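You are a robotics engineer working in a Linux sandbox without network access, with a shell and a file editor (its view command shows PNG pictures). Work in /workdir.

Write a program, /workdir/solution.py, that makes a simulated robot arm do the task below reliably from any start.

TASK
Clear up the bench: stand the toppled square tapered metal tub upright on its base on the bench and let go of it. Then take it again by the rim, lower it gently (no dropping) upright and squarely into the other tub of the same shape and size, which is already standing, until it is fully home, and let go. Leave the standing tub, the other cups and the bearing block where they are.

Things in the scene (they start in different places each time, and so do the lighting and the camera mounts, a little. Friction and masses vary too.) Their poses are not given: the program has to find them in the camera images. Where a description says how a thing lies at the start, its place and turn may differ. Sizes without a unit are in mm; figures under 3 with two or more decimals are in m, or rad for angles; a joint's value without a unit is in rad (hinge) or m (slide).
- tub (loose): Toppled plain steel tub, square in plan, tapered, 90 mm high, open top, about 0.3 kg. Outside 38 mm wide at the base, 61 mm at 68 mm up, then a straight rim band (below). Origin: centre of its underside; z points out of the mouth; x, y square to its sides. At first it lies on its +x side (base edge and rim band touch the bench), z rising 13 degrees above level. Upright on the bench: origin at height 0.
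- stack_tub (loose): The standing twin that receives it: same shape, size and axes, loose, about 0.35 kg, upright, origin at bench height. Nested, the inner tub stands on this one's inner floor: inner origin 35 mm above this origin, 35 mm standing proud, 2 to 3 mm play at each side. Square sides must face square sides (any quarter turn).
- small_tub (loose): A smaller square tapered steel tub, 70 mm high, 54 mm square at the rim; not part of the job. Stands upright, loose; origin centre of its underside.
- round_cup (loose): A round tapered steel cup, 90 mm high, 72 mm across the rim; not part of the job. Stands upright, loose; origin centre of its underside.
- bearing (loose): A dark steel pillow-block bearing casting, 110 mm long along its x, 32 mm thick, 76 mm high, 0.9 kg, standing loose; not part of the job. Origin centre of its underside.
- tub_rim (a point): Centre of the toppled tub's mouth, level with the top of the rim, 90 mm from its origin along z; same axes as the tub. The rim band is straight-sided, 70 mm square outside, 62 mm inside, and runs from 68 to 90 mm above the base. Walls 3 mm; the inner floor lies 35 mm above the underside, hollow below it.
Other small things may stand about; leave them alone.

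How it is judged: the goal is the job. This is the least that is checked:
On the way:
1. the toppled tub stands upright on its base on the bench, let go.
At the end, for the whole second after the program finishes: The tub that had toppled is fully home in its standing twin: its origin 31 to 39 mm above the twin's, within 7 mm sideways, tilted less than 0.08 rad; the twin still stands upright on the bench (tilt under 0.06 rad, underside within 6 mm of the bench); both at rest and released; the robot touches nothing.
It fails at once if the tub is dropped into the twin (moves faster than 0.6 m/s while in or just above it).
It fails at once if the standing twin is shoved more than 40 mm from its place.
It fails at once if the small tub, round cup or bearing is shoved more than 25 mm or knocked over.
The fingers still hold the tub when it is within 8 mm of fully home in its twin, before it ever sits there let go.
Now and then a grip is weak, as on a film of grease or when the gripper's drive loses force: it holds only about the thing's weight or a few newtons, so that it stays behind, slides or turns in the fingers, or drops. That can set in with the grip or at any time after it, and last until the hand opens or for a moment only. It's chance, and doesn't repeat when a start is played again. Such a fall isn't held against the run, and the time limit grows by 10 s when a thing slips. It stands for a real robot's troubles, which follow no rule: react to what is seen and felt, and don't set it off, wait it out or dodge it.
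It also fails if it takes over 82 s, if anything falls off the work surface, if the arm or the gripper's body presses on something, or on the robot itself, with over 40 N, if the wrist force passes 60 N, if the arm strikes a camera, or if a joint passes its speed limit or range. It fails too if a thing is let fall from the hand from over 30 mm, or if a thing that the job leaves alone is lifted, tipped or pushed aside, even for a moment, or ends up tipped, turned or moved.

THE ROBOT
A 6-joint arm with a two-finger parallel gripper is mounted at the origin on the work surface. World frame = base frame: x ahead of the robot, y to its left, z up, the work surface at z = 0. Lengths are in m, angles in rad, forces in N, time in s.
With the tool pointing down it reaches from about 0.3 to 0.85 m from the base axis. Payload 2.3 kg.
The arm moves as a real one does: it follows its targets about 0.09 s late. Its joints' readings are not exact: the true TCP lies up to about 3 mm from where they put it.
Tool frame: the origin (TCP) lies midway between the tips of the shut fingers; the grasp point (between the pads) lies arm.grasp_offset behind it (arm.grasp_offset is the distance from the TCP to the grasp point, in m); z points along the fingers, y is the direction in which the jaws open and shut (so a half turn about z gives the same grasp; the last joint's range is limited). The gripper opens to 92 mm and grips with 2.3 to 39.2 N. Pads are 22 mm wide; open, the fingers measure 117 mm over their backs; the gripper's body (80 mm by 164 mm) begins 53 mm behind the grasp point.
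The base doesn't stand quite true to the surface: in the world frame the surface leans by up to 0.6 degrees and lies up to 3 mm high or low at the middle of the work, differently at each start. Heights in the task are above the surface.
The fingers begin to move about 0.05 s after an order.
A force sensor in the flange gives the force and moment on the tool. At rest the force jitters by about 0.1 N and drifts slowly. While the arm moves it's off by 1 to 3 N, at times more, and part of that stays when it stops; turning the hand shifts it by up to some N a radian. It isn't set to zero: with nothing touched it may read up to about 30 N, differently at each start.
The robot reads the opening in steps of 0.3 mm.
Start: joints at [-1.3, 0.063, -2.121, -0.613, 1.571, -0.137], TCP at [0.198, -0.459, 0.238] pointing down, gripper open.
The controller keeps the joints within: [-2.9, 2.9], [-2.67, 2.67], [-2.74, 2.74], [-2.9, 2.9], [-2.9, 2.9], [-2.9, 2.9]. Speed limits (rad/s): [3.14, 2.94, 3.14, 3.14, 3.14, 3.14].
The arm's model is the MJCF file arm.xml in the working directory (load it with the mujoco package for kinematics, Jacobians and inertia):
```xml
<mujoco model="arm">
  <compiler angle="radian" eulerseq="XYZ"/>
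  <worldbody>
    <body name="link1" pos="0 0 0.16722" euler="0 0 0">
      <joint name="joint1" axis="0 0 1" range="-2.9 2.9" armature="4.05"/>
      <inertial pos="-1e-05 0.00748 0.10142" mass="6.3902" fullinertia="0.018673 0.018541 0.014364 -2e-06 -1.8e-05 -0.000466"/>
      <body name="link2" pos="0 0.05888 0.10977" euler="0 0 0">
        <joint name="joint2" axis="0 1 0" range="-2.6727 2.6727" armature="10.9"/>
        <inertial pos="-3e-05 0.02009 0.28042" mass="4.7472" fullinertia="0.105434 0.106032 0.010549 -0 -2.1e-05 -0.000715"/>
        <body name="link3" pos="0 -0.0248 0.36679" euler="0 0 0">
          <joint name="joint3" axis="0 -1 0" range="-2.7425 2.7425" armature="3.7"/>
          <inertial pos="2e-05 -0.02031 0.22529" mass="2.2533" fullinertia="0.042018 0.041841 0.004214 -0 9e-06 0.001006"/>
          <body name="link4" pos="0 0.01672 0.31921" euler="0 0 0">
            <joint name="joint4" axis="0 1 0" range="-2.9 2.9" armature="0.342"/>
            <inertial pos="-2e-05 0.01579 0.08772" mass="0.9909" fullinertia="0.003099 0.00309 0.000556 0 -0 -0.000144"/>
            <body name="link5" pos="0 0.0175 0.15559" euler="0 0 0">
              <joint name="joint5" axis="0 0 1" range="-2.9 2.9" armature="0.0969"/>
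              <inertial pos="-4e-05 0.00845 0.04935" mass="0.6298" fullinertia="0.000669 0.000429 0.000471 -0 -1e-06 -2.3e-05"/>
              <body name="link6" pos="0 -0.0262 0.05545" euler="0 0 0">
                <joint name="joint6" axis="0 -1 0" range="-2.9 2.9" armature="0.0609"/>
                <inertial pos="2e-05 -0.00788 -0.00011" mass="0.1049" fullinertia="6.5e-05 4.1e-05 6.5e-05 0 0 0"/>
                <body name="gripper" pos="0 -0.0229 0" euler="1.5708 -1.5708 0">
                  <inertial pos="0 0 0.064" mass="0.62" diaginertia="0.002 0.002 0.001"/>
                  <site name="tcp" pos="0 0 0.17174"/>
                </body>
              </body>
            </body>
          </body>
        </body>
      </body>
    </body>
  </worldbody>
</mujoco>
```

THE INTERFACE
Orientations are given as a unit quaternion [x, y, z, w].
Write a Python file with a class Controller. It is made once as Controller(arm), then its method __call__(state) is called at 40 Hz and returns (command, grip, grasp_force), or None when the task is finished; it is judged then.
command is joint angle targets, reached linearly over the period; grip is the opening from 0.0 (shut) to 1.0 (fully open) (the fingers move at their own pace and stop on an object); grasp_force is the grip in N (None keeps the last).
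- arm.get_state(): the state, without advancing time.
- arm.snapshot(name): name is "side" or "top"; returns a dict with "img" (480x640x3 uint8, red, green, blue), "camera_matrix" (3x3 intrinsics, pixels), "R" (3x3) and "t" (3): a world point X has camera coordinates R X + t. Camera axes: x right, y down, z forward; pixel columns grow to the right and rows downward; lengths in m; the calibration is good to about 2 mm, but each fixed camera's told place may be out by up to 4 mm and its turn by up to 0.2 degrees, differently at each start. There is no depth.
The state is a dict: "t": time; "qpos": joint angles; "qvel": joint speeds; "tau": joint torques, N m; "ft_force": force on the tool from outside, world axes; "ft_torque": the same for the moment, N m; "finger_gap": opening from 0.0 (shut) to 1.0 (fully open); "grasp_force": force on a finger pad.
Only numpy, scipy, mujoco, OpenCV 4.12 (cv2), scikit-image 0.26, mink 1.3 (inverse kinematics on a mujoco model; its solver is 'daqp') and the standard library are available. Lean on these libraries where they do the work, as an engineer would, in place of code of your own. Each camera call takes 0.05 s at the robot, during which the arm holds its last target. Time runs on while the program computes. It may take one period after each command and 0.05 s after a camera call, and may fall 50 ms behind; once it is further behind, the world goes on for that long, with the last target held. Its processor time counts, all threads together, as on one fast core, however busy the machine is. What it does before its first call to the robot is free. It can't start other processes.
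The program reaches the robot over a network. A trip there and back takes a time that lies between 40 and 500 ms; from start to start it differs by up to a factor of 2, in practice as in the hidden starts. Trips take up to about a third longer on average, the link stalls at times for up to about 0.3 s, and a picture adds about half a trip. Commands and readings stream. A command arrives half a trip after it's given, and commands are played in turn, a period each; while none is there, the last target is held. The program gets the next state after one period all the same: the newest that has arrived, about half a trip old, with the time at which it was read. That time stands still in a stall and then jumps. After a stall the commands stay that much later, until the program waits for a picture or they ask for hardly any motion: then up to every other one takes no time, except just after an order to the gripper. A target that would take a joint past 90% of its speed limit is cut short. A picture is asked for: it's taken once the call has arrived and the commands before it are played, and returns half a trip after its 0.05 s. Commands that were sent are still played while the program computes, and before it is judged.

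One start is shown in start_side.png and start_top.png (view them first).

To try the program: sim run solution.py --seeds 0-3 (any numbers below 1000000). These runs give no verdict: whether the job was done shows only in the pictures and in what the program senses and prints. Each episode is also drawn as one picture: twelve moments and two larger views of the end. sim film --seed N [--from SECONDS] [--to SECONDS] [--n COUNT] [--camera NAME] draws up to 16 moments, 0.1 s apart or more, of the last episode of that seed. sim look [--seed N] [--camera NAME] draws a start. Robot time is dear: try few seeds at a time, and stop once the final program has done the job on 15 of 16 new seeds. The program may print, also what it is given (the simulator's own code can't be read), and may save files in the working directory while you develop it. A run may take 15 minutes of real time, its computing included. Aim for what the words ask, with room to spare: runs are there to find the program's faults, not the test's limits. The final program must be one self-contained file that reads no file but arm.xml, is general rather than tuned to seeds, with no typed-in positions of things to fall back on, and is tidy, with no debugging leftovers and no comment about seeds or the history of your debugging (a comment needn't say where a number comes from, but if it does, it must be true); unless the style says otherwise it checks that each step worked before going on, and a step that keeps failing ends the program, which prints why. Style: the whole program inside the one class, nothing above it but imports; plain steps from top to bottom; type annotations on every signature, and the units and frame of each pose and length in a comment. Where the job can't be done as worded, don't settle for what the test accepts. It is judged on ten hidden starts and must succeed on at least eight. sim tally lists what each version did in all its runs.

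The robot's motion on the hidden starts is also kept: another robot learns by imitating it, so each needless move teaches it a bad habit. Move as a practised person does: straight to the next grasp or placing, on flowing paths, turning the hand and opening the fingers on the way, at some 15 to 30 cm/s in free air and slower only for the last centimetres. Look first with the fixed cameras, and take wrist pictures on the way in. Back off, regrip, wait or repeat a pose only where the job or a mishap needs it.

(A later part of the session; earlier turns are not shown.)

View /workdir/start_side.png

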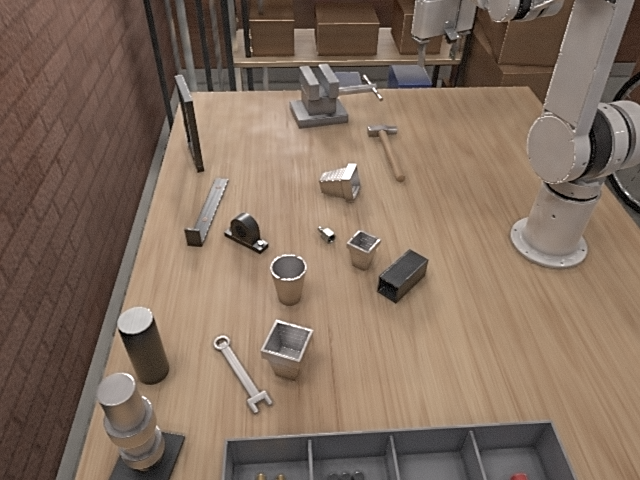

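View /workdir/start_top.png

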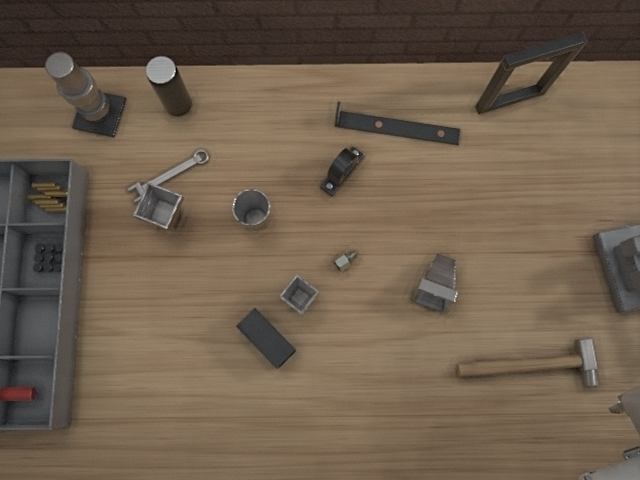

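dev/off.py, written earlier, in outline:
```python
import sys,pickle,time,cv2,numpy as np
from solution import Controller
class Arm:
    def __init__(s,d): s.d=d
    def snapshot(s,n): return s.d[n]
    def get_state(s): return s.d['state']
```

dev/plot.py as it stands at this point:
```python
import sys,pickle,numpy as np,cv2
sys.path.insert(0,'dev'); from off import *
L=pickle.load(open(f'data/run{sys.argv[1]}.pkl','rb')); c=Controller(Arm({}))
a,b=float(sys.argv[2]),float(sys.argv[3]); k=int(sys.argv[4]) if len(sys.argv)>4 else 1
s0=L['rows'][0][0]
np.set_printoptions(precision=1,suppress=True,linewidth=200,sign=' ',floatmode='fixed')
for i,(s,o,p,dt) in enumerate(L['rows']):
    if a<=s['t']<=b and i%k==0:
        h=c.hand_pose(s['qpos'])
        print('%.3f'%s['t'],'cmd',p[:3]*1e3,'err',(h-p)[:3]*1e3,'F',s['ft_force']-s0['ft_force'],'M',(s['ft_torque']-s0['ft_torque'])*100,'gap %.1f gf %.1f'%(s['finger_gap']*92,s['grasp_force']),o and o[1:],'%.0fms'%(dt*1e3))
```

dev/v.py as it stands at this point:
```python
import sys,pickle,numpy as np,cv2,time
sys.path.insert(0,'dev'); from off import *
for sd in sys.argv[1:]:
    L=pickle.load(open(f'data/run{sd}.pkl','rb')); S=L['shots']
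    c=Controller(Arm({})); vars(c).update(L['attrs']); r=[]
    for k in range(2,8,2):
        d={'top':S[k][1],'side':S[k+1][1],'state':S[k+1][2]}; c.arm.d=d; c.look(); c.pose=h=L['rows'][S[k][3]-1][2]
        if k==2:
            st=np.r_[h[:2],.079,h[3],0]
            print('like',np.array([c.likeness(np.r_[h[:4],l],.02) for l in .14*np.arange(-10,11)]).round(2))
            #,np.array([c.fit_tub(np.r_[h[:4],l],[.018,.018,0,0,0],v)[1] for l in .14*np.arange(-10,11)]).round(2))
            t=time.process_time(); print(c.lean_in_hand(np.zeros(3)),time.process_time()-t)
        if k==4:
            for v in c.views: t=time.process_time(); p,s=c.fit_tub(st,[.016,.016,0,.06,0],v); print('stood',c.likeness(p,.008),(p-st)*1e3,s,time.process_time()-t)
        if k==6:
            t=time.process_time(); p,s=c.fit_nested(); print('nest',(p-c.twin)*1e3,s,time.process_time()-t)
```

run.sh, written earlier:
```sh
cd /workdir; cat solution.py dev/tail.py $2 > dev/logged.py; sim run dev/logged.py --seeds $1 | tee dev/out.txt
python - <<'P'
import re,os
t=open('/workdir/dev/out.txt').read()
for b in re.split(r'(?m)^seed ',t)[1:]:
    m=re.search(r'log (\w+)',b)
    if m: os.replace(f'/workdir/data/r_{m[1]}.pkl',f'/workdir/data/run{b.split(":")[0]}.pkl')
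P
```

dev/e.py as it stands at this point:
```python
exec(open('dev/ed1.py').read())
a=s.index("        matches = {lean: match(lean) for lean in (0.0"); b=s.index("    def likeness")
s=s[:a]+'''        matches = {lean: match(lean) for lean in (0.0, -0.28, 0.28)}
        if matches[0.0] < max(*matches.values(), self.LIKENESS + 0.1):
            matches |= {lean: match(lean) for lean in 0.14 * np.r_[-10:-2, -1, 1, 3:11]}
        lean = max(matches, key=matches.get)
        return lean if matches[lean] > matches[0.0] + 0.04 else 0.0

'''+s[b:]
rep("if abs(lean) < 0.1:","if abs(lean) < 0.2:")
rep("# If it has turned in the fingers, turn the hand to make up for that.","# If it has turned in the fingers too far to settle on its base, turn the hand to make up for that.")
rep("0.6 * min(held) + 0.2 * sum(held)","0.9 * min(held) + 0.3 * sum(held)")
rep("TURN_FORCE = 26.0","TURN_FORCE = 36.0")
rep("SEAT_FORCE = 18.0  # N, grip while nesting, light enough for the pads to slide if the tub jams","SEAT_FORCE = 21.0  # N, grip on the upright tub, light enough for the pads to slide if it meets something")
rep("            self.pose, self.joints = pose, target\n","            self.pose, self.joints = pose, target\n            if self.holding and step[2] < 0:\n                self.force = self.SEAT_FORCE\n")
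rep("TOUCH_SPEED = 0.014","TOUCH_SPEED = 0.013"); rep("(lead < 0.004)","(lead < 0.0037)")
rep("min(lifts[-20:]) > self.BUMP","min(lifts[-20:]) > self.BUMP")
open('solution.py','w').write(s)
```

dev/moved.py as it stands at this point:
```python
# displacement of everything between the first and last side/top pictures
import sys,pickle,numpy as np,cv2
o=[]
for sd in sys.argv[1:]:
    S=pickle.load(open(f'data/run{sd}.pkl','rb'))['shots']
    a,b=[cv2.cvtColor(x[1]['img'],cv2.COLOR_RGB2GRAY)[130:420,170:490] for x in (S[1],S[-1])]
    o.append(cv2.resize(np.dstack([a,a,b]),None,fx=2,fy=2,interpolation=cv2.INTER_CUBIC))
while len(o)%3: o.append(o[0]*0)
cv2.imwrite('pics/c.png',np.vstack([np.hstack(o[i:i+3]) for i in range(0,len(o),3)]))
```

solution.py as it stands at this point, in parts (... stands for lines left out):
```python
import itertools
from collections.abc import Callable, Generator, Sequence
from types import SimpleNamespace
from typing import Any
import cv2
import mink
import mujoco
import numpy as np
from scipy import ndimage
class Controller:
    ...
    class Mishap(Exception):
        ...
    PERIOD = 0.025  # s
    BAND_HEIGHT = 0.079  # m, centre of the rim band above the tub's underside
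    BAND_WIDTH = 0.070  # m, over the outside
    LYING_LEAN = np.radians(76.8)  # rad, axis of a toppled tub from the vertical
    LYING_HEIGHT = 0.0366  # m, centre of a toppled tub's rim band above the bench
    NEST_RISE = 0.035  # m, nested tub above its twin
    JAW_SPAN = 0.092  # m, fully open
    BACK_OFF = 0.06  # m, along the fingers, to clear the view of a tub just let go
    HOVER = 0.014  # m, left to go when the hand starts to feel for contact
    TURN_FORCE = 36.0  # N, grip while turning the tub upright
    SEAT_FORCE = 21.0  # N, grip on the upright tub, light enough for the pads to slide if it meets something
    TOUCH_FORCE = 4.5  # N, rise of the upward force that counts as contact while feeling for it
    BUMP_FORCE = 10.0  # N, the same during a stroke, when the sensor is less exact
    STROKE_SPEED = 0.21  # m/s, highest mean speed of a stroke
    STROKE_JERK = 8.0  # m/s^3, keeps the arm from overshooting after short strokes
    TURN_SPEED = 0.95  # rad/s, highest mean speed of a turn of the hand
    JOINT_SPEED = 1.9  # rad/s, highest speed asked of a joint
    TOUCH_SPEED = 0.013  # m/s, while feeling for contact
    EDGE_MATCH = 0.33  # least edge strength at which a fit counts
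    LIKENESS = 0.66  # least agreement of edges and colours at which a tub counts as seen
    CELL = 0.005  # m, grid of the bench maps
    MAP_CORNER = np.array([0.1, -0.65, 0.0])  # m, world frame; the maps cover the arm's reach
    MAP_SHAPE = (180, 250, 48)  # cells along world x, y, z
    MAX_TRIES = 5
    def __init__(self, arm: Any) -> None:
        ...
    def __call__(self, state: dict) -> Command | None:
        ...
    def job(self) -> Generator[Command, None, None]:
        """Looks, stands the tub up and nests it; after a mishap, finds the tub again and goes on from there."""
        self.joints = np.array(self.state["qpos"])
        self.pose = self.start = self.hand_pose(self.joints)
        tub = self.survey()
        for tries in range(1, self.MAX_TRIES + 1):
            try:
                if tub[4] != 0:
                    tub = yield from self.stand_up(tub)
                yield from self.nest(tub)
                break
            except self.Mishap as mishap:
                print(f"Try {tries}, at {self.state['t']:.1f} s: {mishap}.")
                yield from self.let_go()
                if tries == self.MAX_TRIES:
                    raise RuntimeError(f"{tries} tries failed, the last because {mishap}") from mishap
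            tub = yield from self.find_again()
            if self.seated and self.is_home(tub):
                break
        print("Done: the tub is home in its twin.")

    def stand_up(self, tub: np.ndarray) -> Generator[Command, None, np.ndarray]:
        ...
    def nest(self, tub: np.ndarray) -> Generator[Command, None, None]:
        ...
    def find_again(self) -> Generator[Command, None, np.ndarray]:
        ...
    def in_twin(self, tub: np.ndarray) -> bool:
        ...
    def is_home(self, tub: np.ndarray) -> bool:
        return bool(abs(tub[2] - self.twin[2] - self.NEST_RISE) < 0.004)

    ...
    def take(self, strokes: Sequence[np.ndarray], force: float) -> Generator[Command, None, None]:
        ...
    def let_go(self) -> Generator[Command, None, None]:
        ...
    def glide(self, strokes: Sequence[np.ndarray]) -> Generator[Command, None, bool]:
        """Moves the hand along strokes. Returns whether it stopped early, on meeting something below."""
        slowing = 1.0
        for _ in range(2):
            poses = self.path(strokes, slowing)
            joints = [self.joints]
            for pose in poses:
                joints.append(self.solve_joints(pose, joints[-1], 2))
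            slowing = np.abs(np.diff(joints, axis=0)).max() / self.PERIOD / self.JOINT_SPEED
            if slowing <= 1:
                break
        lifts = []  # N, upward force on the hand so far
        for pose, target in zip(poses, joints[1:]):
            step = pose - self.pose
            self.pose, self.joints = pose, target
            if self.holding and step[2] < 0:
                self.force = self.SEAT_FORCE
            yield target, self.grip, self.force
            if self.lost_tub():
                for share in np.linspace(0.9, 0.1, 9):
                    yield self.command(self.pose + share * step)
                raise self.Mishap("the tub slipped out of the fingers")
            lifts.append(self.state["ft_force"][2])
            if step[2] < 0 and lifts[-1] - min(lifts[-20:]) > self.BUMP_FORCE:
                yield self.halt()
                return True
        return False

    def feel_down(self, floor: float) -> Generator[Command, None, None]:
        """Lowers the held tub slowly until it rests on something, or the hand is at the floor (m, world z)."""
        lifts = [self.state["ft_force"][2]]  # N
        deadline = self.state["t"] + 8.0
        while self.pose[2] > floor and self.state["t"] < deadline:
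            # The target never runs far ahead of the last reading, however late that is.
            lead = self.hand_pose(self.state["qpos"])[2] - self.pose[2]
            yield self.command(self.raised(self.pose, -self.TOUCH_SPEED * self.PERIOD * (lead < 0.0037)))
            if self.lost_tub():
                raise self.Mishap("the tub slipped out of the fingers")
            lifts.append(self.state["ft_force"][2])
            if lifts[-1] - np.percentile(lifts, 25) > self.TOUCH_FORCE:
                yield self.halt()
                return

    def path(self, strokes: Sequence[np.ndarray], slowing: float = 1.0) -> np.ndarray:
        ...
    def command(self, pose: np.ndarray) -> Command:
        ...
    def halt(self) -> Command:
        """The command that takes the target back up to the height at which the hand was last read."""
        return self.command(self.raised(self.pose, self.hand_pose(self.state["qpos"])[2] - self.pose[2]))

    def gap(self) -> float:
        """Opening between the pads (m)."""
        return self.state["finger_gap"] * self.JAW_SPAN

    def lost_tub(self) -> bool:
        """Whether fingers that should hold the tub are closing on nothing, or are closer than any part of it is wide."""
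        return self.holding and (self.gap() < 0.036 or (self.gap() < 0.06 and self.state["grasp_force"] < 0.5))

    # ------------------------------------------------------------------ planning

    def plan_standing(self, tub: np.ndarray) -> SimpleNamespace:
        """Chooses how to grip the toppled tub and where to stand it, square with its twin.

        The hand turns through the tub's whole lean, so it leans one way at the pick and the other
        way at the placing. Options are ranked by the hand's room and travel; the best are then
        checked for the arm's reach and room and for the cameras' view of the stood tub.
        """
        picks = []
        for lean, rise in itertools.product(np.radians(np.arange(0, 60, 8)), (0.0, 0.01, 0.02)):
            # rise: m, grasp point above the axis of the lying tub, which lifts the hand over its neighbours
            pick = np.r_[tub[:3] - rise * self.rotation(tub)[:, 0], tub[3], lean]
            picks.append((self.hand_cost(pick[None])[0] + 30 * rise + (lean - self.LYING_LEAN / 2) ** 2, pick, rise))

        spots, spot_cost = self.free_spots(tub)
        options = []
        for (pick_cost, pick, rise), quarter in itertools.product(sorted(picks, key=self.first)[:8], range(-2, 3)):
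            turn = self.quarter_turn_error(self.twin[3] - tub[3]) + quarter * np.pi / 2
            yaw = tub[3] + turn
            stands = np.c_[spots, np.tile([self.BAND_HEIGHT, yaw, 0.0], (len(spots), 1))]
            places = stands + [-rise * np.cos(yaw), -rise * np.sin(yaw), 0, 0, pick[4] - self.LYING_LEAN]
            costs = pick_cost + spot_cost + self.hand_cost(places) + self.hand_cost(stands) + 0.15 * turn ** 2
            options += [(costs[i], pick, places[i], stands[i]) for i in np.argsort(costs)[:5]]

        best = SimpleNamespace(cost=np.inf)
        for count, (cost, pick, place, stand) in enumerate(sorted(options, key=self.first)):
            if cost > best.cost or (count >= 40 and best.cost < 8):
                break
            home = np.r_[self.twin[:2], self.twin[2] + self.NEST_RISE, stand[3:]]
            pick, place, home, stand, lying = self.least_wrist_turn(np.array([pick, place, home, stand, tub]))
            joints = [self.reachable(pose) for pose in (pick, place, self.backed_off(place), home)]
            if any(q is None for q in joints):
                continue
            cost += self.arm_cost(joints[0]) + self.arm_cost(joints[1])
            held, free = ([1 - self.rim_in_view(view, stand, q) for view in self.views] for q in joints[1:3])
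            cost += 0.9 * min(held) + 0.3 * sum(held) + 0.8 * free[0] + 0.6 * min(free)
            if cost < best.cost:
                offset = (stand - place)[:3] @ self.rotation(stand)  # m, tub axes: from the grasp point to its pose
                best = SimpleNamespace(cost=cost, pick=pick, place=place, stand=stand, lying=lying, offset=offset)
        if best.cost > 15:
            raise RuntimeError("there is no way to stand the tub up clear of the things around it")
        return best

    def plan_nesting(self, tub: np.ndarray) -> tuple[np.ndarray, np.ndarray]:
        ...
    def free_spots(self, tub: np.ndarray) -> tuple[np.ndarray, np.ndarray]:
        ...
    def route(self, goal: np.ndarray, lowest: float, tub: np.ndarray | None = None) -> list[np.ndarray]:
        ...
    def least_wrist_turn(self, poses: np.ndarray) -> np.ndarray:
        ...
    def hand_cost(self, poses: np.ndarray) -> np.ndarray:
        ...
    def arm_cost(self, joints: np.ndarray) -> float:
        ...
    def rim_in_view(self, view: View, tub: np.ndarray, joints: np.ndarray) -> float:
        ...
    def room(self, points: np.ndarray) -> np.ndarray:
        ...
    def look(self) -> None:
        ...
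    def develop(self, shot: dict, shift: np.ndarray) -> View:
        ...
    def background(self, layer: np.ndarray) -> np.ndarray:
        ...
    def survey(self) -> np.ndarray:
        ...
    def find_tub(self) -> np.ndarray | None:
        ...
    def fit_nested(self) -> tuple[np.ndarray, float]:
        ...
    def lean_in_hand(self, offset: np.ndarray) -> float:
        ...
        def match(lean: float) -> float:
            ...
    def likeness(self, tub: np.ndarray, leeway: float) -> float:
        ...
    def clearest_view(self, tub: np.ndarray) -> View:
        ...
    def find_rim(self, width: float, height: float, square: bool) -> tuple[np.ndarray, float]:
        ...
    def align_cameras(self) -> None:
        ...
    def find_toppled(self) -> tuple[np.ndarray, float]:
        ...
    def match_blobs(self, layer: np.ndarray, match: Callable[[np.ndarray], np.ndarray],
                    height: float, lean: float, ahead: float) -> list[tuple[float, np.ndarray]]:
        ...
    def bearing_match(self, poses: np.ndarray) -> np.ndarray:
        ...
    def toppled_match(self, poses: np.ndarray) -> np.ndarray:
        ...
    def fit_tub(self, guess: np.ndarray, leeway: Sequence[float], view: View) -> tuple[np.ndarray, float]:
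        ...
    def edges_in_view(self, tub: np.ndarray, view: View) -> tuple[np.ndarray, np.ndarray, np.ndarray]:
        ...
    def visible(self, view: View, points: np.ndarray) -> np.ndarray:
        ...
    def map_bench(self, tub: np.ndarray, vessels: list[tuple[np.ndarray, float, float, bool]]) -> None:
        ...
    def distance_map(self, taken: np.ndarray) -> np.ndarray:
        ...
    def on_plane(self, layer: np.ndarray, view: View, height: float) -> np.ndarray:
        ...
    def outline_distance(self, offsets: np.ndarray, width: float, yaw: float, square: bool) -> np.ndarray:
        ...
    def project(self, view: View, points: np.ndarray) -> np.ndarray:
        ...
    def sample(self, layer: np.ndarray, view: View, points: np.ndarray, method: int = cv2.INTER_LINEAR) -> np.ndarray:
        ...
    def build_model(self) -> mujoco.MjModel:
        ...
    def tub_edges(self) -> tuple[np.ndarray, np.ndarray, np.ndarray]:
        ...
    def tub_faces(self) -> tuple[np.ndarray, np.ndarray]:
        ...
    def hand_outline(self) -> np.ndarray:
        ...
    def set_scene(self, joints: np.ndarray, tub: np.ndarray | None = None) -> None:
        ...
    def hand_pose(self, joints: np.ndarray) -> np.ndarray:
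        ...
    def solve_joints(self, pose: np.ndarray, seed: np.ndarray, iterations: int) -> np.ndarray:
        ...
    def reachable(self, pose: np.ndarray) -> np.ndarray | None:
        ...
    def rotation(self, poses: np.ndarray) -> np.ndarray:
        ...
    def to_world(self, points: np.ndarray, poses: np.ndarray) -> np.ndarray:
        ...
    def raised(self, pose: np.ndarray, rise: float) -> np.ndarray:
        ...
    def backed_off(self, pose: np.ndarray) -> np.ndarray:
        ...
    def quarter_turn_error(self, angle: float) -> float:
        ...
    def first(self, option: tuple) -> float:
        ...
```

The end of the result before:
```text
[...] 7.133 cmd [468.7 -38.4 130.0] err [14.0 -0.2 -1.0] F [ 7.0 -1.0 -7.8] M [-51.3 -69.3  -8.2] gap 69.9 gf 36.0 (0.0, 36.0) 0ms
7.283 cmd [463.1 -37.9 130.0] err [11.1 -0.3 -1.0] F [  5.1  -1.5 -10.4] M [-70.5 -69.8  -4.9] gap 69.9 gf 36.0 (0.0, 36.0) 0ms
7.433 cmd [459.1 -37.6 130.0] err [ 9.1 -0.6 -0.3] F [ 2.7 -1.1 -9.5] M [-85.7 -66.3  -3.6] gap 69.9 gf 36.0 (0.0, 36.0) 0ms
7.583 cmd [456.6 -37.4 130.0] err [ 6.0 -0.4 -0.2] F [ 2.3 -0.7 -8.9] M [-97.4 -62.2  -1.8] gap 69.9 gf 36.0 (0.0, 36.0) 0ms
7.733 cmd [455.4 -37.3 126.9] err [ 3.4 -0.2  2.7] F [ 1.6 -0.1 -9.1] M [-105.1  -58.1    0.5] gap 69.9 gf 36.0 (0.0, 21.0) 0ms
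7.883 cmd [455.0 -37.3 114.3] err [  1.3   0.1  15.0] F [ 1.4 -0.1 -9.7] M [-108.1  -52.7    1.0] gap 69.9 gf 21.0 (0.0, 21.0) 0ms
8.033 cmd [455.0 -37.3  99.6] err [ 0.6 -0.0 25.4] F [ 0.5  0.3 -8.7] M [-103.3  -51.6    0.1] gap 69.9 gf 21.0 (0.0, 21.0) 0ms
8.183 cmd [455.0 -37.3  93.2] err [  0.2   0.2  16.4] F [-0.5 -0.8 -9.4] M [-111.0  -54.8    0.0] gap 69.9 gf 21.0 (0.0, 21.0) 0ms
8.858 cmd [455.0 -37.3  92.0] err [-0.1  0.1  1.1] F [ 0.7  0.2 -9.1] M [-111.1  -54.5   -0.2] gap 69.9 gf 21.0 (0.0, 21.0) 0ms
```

```bash
cd /workdir; cat > dev/e.py <<'E'
exec(open('dev/ed1.py').read())
rep('''        self.pose = self.start = self.hand_pose(self.joints)
''','''        self.pose = self.start = self.hand_pose(self.joints)
        self.force_offset = self.state["ft_force"] @ self.tool_axes(self.joints)  # N, tool frame
''')
rep('lifts.append(self.state["ft_force"][2])\n            if step','lifts.append(self.lift())\n            if step')
rep('lifts = [self.state["ft_force"][2]]','lifts = [self.lift()]')
rep('lifts.append(self.state["ft_force"][2])','lifts.append(self.lift())')
rep('    def lost_tub(','''    def lift(self) -> float:
        """Upward force on the hand (N), less the sensor's offset, which turns with the hand."""
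        return self.state["ft_force"][2] - self.tool_axes(self.state["qpos"])[2] @ self.force_offset

    def lost_tub(''')
repf('hand_pose','''
    def tool_axes(self, joints: np.ndarray) -> np.ndarray:
        """The tool frame's axes, as columns in the world frame, at these joint angles."""
        self.set_scene(joints)
        return self.scene.site("tcp").xmat.reshape(3, 3).copy()

    def hand_pose(self, joints: np.ndarray) -> np.ndarray:
        """Pose of the hand at these joint angles."""
        axes = self.tool_axes(joints)
        grasp_point = self.scene.site("tcp").xpos - self.arm.grasp_offset * axes[:, 2]
        return np.r_[grasp_point, np.arctan2(axes[0, 1], -axes[1, 1]), np.arcsin(-axes[2, 0])]
''')
rep("            yield self.command(self.raised(self.pose, -self.TOUCH_SPEED * self.PERIOD * (lead < 0.0037)))","            speed = self.TOUCH_SPEED * np.clip((0.0045 - lead) / 0.0015, 0, 1)\n            yield self.command(self.raised(self.pose, -speed * self.PERIOD))")
rep("return bool(abs(tub[2] - self.twin[2] - self.NEST_RISE) < 0.004)","return self.in_twin(tub) and bool(tub[2] < self.twin[2] + self.NEST_RISE + 0.005)")
rep("            cost += self.arm_cost(joints[0]) + self.arm_cost(joints[1])\n","            cost += self.arm_cost(joints[0]) + self.arm_cost(joints[1]) + 0.15 * max((pick[3] - self.pose[3]) ** 2 - 2.5, 0)\n")
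rep("+ 0.15 * turn ** 2","+ 0.2 * turn ** 2")
open('solution.py','w').write(s)
E
python dev/e.py; OMP_NUM_THREADS=1 python dev/off.py 0 12 | grep cost
cat > dev/b.py <<'E'
import sys; sys.path.insert(0,'dev'); from off import *
c=Controller(Arm({}))
for sd in sys.argv[1:]:
    R=pickle.load(open(f'data/run{sd}.pkl','rb'))['rows']; c.force_offset=R[0][0]['ft_force']@c.tool_axes(R[0][0]['qpos']); l=[]
    for r in R: c.state=r[0]; l.append(c.lift())
    z=np.array([r[2][2] for r in R]); dz=np.diff(z,prepend=z[0])
    v=[(l[i]-min(l[max(0,i-19):i+1]),R[i][0]['t']) for i in range(len(R)) if dz[i]<-0.0004]
    print(sd,np.round(max(v),1))
E
python dev/b.py 0 1 2 3 4 5 6 7 8
mk(){ cat > dev/f$1.py <<E
Inner = Controller
class Controller(Inner):
    grips = 0; n = 0; was = False
    def __call__(self, state):
        out = super().__call__(state)
        if self.holding and not self.was: self.grips += 1; self.n = 0
        self.was = self.holding; self.n += 1
        if out is not None and self.holding and self.grips == $2 and ($3): out = $4
        return out
E
}
mk A 1 "self.n < 55" "(out[0], 0.0, 2.3)"
mk B 1 "45 < self.n < 50" "(out[0], 0.85, 2.3)"
mk C 2 "50 < self.n < 55" "(out[0], 0.85, 2.3)"
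mk D 2 "self.n > 40 and np.linalg.norm((self.pose-self.h)[:2]) < 1e-4 and 0.145 < self.pose[2] < 0.16" "(out[0], 0.85, 2.3)"
mk E 2 "self.n < 22" "(out[0], 0.85, 2.3)"
bash dev/run.sh 9 dev/fA.py; bash dev/run.sh 10 dev/fB.py
```

```text
    cost 2.66 pick [ 0.494 -0.301  0.037 -1.983  0.559] place [ 0.61  -0.005  0.079 -1.222 -0.782] room [0.052 0.04 ] h 0.13 d 0.21
    cost 3.32 pick [ 0.637 -0.118  0.056 -0.53   0.279] place [ 0.518 -0.055  0.079  1.48  -1.061] room [0.016 0.092] h 0.13 d 0.12
    cost 1.96 pick [ 0.608 -0.243  0.037 -1.777 -0.559] place [ 0.505 -0.14   0.079 -1.611  0.782] room [0.04  0.087] h 0.13 d 0.31
    cost 2.84 pick [ 0.52  -0.182  0.037 -0.868 -0.279] place [ 0.415 -0.125  0.079 -1.17   1.061] room [0.049 0.065] h 0.13 d 0.47
    cost 1.72 pick [ 0.613 -0.212  0.037  0.461 -0.419] place [ 0.505 -0.065  0.079 -1.06   0.922] room [0.1   0.074] h 0.13 d 0.12
    cost 2.21 pick [ 0.499 -0.315  0.037 -1.057 -0.279] place [ 0.43  -0.095  0.079 -1.332  1.061] room [0.044 0.046] h 0.13 d 0.30
    cost 1.61 pick [ 0.433 -0.158  0.037 -1.253 -0.419] place [ 0.61  -0.11   0.079 -1.823  0.922] room [0.044 0.04 ] h 0.13 d 0.19
    cost 3.24 pick [ 0.567 -0.164  0.037  0.144 -0.279] place [ 0.43  -0.08   0.079 -1.911  1.061] room [0.043 0.059] h 0.13 d 0.35
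    cost 6.45 pick [ 0.571 -0.046  0.056  1.544  0.   ] place [ 0.455 -0.037  0.079 -1.043  1.34 ] room [0.014 0.052] h 0.13 d 0.21
    cost 3.61 pick [ 0.652 -0.288  0.037  1.716 -0.279] place [ 0.445 -0.17   0.079  0.764  1.061] room [0.048 0.052] h 0.13 d 0.31
    cost 2.43 pick [ 0.52  -0.329  0.037 -1.164  0.559] place [ 0.58  -0.14   0.079 -1.843 -0.782] room [0.071 0.04 ] h 0.13 d 0.24
    cost 2.75 pick [ 0.454 -0.253  0.037 -1.576 -0.559] place [ 0.505  0.07   0.079 -0.546  0.782] room [0.047 0.023] h 0.13 d 0.16
0 [ 3.3 11.5]
1 [10.3 13. ]
2 [ 6.3 10. ]
3 [3.1 6. ]
4 [ 6.5 11.8]
5 [12.1  5.5]
6 [ 8.  10.8]
7 [ 4.4 14.9]
8 [3.6 7.7]
seed 9: ran (29.43 s, 1.28 s of it while the program computed)
  peaks (forces smoothed over 0.04 s; joint_speed as a share of its limit): {'wrist_N': 12.09, 'joint_speed': 0.6}
  printed:
    0.3 plan 3.6 [ 0.6519 -0.2881  0.0366  1.7159 -0.2793] [ 0.445  -0.17    0.079   0.7641  1.0612]
    8.2 like [ 0.445  -0.17    0.093   0.7641  0.    ] 0.75
    9.7 release z 78.9
    11.2 like [ 0.443  -0.1696  0.079   0.853   0.    ] 0.52
    Try 1, at 11.2 s: the tub is not standing where it was let go.
    11.2 release z 108.2
    13.9 nested [0.     0.     0.     5.5556 0.    ] 0.49
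    13.9 like [ 0.464  -0.151   0.0366  0.7676  1.3404] 0.74
    13.9 like [ 0.5232 -0.5397  0.079   0.0833  0.    ] 0.45
    13.9 plan 1.8 [ 0.464  -0.151   0.0366  0.7676  0.6981] [ 0.43   -0.125   0.079   0.7641 -0.6423]
    19.4 like [ 0.43   -0.125   0.093   0.7641  0.    ] 0.75
    20.3 release z 86.5
    21.8 like [ 0.4324 -0.1206  0.079   0.7753  0.    ] 0.82
    21.8 nest [ 0.4335 -0.1217  0.079   0.7753  0.    ] [0.4996 0.1317 0.114  0.7641 0.    ] shift [ 0.001  -0.0011]
    26.6 release z 113.0
    28.1 nested [-0.2222  0.     33.8889  0.      0.    ] 0.49
    Done: the tub is home in its twin.
    log 6986c7
seed 9 drawn, picture: /workdir/pics/film_25_9.png
1 run
seed 10: ran (30.66 s, 0.9 s of it while the program computed)
  peaks (forces smoothed over 0.04 s; joint_speed as a share of its limit): {'wrist_N': 10.72, 'joint_speed': 0.6}
  printed:
    0.4 plan 2.4 [ 0.52   -0.3289  0.0366 -1.1805  0.5585] [ 0.58   -0.14    0.079  -1.8427 -0.7819]
    Try 1, at 5.4 s: the tub slipped out of the fingers.
    5.4 release z 130.0
    9.2 nested [ 0.      0.      0.     11.1111  0.    ] 0.48
    9.2 like [ 0.6606 -0.2833  0.0366 -0.4947  1.3404] 0.77
    9.2 like [0.2456 0.5186 0.079  0.     0.    ] 0.59
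    9.2 plan 2.9 [ 0.6606 -0.2833  0.0366 -0.4947  0.2793] [ 0.625  -0.11    0.079   1.2989 -1.0612]
    16.1 like [ 0.626  -0.1147  0.1419  1.25    0.    ] 0.85
    21.0 release z 80.9
    22.6 like [ 0.6263 -0.1118  0.079   1.26    0.    ] 0.86
    22.6 nest [ 0.6269 -0.112   0.079   1.26    0.    ] [0.6395 0.0876 0.114  1.2989 0.    ] shift [ 0.0006 -0.0002]
    27.7 release z 114.0
    29.3 nested [ 0.      0.     34.7778  0.      0.    ] 0.47
    Done: the tub is home in its twin.
    log 7e5684
seed 10 drawn, picture: /workdir/pics/film_26_10.png
1 run
```

```bash
cd /workdir; python dev/plot.py 5 5.2 5.8 1; python dev/plot.py 10 15 15.8 1; cat > dev/v.py <<'E'
import sys,pickle,numpy as np,cv2,time
sys.path.insert(0,'dev'); from off import *
r=[]
for a in sys.argv[1:]:
    sd,k=map(int,a.split(':'))
    L=pickle.load(open(f'data/run{sd}.pkl','rb')); S=L['shots']
    c=Controller(Arm({})); vars(c).update(L['attrs'])
    d={'top':S[k][1],'side':S[k+1][1],'state':S[k+1][2]}; c.arm.d=d; c.look(); c.pose=h=L['rows'][S[k][3]-1][2]
    ls=.14*np.arange(-10,11); m=np.array([c.likeness(np.r_[h[:4],l],.02) for l in ls]); print(a,h,m.round(2))
    r.append(np.vstack([crop(c,d,c.fit_tub(np.r_[h[:4],ls[m.argmax()]],[.02,.02,0,0,0],c.views[v])[0],v,55,4) for v in (0,1)]))
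cv2.imwrite('pics/z.png',np.hstack(r))
E
python dev/v.py 9:2 9:4 9:8
```

View /workdir/pics/z.png

```text
5.217 cmd [ 446.0 -146.1  130.0] err [ 21.8 -71.3   1.5] F [ 2.2 -3.7 -1.2] M [-20.5 -17.9  -6.2] gap 69.9 gf 36.0 (0.0, 36.0) 0ms
5.242 cmd [ 444.5 -141.3  130.0] err [ 21.6 -70.3   1.7] F [ 1.3 -3.6 -1.3] M [-22.0 -20.5  -9.4] gap 69.9 gf 36.0 (0.0, 36.0) 0ms
5.267 cmd [ 443.1 -136.8  130.0] err [ 21.4 -69.0   1.8] F [ 1.8 -3.7 -1.9] M [-24.4 -20.7  -9.0] gap 69.9 gf 36.0 (0.0, 36.0) 0ms
5.292 cmd [ 441.7 -132.4  130.0] err [ 21.0 -67.6   1.9] F [ 1.5 -3.7 -2.3] M [-25.9 -19.9  -8.3] gap 69.9 gf 36.0 (0.0, 36.0) 0ms
5.317 cmd [ 440.4 -128.3  130.0] err [ 20.5 -65.9   1.9] F [ 2.4 -4.0 -1.8] M [-28.9 -22.8 -11.3] gap 69.9 gf 36.0 (0.0, 36.0) 0ms
5.342 cmd [ 439.2 -124.4  130.0] err [ 20.0 -64.1   2.0] F [ 2.4 -2.9 -3.4] M [-29.8 -21.9 -13.2] gap 69.9 gf 36.0 (0.0, 36.0) 0ms
5.367 cmd [ 438.1 -120.7  130.0] err [ 19.4 -62.1   2.1] F [ 2.1 -4.4 -2.5] M [-29.3 -21.9 -14.7] gap 69.9 gf 36.0 (0.0, 36.0) 0ms
5.392 cmd [ 437.0 -117.3  130.0] err [ 18.8 -59.9   2.2] F [ 3.0 -4.3 -3.6] M [-30.0 -21.7 -16.7] gap 69.9 gf 36.0 (0.0, 21.0) 0ms
5.417 cmd [ 436.0 -114.2  130.0] err [ 18.0 -57.5   2.3] F [ 3.5 -5.5 -2.3] M [-30.7 -22.8 -20.5] gap 69.9 gf 36.0 (0.0, 21.0) 0ms
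5.442 cmd [ 435.1 -111.3  129.9] err [ 17.2 -55.0   2.3] F [ 2.2 -5.7 -3.5] M [-31.3 -22.3 -20.9] gap 69.9 gf 36.0 (0.0, 21.0) 0ms
5.467 cmd [ 434.3 -108.6  129.7] err [ 16.4 -52.3   2.5] F [ 2.8 -5.1 -3.4] M [-30.8 -20.5 -20.9] gap 69.9 gf 36.0 (0.0, 21.0) 0ms
5.492 cmd [ 433.5 -106.3  129.4] err [ 15.5 -49.5   2.7] F [ 2.6 -6.2 -2.5] M [-30.5 -22.4 -26.7] gap 69.9 gf 36.0 (0.0, 21.0) 0ms
5.517 cmd [ 432.9 -104.1  128.8] err [ 14.5 -46.5   3.1] F [ 2.2 -6.2 -2.2] M [-28.7 -20.2 -25.0] gap 69.9 gf 36.0 (0.0, 21.0) 0ms
5.542 cmd [ 432.3 -102.3  128.1] err [ 13.5 -43.5   3.7] F [ 3.4 -6.6 -3.1] M [-29.1 -19.8 -27.9] gap 69.9 gf 36.0 (0.0, 21.0) 0ms
5.567 cmd [ 431.8 -100.6  127.1] err [ 12.5 -40.4   4.5] F [ 3.7 -7.7 -3.1] M [-30.2 -17.8 -27.4] gap 69.9 gf 36.0 (0.0, 21.0) 0ms
5.592 cmd [431.3 -99.3 126.0] err [ 11.4 -37.3   5.5] F [ 4.4 -6.8 -3.4] M [-28.8 -18.2 -31.4] gap 69.9 gf 36.0 (0.0, 21.0) 0ms
5.617 cmd [431.0 -98.1 124.6] err [ 10.4 -34.1   6.7] F [ 3.6 -7.7 -3.5] M [-26.4 -16.2 -32.7] gap 69.9 gf 21.0 (0.0, 21.0) 0ms
5.642 cmd [430.7 -97.2 123.1] err [  9.3 -31.0   8.1] F [ 2.3 -7.5 -3.1] M [-23.8 -16.4 -34.0] gap 69.9 gf 21.0 (0.0, 21.0) 0ms
5.667 cmd [430.4 -96.4 121.3] err [  8.3 -27.8   9.7] F [ 2.9 -8.6 -3.5] M [-24.5 -14.5 -34.7] gap 69.9 gf 21.0 (0.0, 21.0) 0ms
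5.692 cmd [430.3 -95.9 119.5] err [  7.3 -24.8  11.4] F [ 3.1 -8.6 -2.9] M [-21.7 -14.3 -39.1] gap 69.9 gf 21.0 (0.0, 21.0) 0ms
5.717 cmd [430.2 -95.5 117.4] err [  6.3 -21.8  13.3] F [ 3.1 -7.2 -2.4] M [-21.6 -12.9 -36.8] gap 69.9 gf 21.0 (0.0, 21.0) 0ms
5.742 cmd [430.1 -95.2 115.3] err [  5.4 -18.9  15.2] F [ 3.1 -7.3 -3.4] M [-19.8 -11.6 -37.5] gap 69.9 gf 21.0 (0.0, 21.0) 0ms
5.767 cmd [430.0 -95.1 113.2] err [  4.6 -16.2  17.2] F [ 2.9 -8.2 -2.6] M [-19.4 -10.4 -37.4] gap 69.9 gf 21.0 (0.0, 21.0) 0ms
5.792 cmd [430.0 -95.0 111.0] err [  3.9 -13.7  19.1] F [ 3.1 -9.1 -2.7] M [-20.8  -8.4 -36.5] gap 69.9 gf 21.0 (0.0, 21.0) 0ms
15.017 cmd [ 626.2 -115.7  130.0] err [  0.5 -13.2  -3.0] F [ 5.4 -1.7 -4.3] M [-74.6 -57.1 182.1] gap 70.2 gf 35.9 (0.0, 36.0) 0ms
15.033 cmd [ 626.0 -114.7  130.0] err [  0.5 -12.9  -2.6] F [ 6.4 -1.0 -4.3] M [-73.3 -57.4 184.8] gap 70.2 gf 35.9 (0.0, 21.0) 0ms
15.058 cmd [ 626.0 -114.7  127.9] err [  0.4 -11.1   0.0] F [ 5.8 -1.1 -2.6] M [-74.4 -63.4 186.4] gap 70.2 gf 35.9 (0.0, 21.0) 0ms
15.092 cmd [ 626.0 -114.7  127.9] err [ 0.2 -8.9  0.7] F [ 7.2 -1.0 -3.2] M [-71.7 -67.0 189.6] gap 70.2 gf 35.9 (0.0, 21.0) 7ms
15.108 cmd [ 626.0 -114.7  128.0] err [ 0.1 -7.9  0.9] F [ 6.4 -1.3 -3.8] M [-72.5 -69.0 189.1] gap 70.2 gf 35.9 (0.0, 21.0) 0ms
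15.133 cmd [ 626.0 -114.7  128.3] err [-0.1 -6.6  1.1] F [ 6.6 -1.3 -3.9] M [-70.6 -70.5 191.1] gap 70.2 gf 35.9 (0.0, 21.0) 0ms
15.167 cmd [ 626.0 -114.7  128.8] err [-0.2 -5.1  1.1] F [ 6.1 -1.5 -3.4] M [-74.0 -73.9 193.1] gap 70.2 gf 35.9 (0.0, 21.0) 0ms
15.183 cmd [ 626.0 -114.7  129.6] err [-0.3 -4.5  0.6] F [ 5.5 -0.8 -3.1] M [-73.9 -74.5 192.0] gap 70.2 gf 20.9 (0.0, 21.0) 0ms
15.208 cmd [ 626.0 -114.7  130.5] err [-0.4 -3.5 -0.1] F [ 5.3 -0.6 -3.4] M [-72.5 -77.0 194.5] gap 70.2 gf 20.9 (0.0, 21.0) 0ms
15.233 cmd [ 626.0 -114.7  131.7] err [-0.4 -2.6 -1.0] F [ 4.6 -0.4 -4.2] M [-71.2 -75.1 201.4] gap 70.2 gf 20.9 (0.0, 21.0) 0ms
15.258 cmd [ 626.0 -114.7  132.9] err [-0.0 -2.1 -1.9] F [ 4.5  0.2 -4.6] M [-73.3 -74.6 203.8] gap 70.2 gf 20.9 (0.0, 21.0) 0ms
15.283 cmd [ 626.0 -114.7  134.3] err [ 0.8 -2.2 -2.7] F [ 5.7 -0.4 -3.7] M [-72.1 -80.7 198.2] gap 70.2 gf 20.9 (0.0, 21.0) 0ms
15.308 cmd [ 626.0 -114.7  135.7] err [ 1.6 -2.3 -3.6] F [ 5.9 -0.8 -3.3] M [-69.9 -87.1 190.5] gap 70.2 gf 20.9 (0.0, 21.0) 0ms
15.333 cmd [ 626.0 -114.7  137.0] err [ 2.1 -2.4 -4.8] F [ 6.4 -1.3 -2.8] M [-68.8 -89.5 186.8] gap 70.2 gf 20.9 (0.0, 21.0) 0ms
15.358 cmd [ 626.0 -114.7  138.3] err [ 1.9 -2.2 -6.5] F [ 6.1 -1.1 -2.5] M [-70.0 -89.0 190.6] gap 70.2 gf 20.9 (0.0, 21.0) 0ms
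15.383 cmd [ 626.0 -114.7  139.4] err [ 1.3 -1.8 -8.3] F [ 5.7 -0.8 -3.4] M [-73.9 -83.3 192.7] gap 70.2 gf 20.9 (0.0, 21.0) 0ms
15.408 cmd [ 626.0 -114.7  140.3] err [  0.5  -1.2 -10.0] F [ 6.2 -0.3 -2.9] M [-73.3 -83.6 197.0] gap 70.2 gf 20.9 (0.0, 21.0) 0ms
15.433 cmd [ 626.0 -114.7  141.0] err [ -0.4  -0.6 -11.3] F [ 5.6 -0.7 -3.6] M [-76.1 -77.8 199.9] gap 70.2 gf 20.9 (0.0, 21.0) 0ms
15.467 cmd [ 626.0 -114.7  141.5] err [ -1.3   0.1 -12.0] F [ 5.3 -0.4 -3.7] M [-77.9 -78.8 202.2] gap 70.2 gf 20.9 (0.0, 21.0) 0ms
15.483 cmd [ 626.0 -114.7  141.8] err [ -1.7   0.3 -12.1] F [ 5.6 -0.5 -4.1] M [-78.2 -77.6 201.9] gap 70.2 gf 20.9 (0.0, 21.0) 0ms
15.508 cmd [ 626.0 -114.7  141.9] err [ -2.0   0.6 -11.5] F [ 5.7 -0.3 -4.1] M [-79.2 -78.4 201.4] gap 70.2 gf 20.9 (0.0, 21.0) 0ms
15.533 cmd [ 626.0 -114.7  141.9] err [ -2.1   0.8 -10.3] F [ 5.7 -0.8 -4.0] M [-76.6 -80.5 198.0] gap 70.2 gf 20.9 (0.0, 21.0) 0ms
15.558 cmd [ 626.0 -114.7  141.6] err [-2.1  0.9 -8.6] F [ 6.0 -0.6 -4.3] M [-73.3 -80.9 198.5] gap 70.2 gf 20.9 (0.0, 21.0) 71ms
9:2 [ 0.445 -0.17   0.093  0.764  1.061] [0.62 0.63 0.69 0.7  0.63 0.7  0.73 0.74 0.71 0.74 0.75 0.74 0.74 0.71 0.69 0.68 0.67 0.65 0.6  0.55 0.53]
9:4 [ 0.483 -0.134  0.108  0.764  1.061] [0.6  0.66 0.65 0.46 0.45 0.56 0.61 0.62 0.59 0.54 0.6  0.59 0.5  0.53 0.49 0.49 0.54 0.62 0.66 0.66 0.59]
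9:8 [ 0.43  -0.125  0.093  0.764 -0.642] [0.5  0.48 0.46 0.52 0.56 0.62 0.62 0.67 0.69 0.71 0.75 0.72 0.65 0.64 0.62 0.62 0.58 0.56 0.56 0.56 0.56]
```

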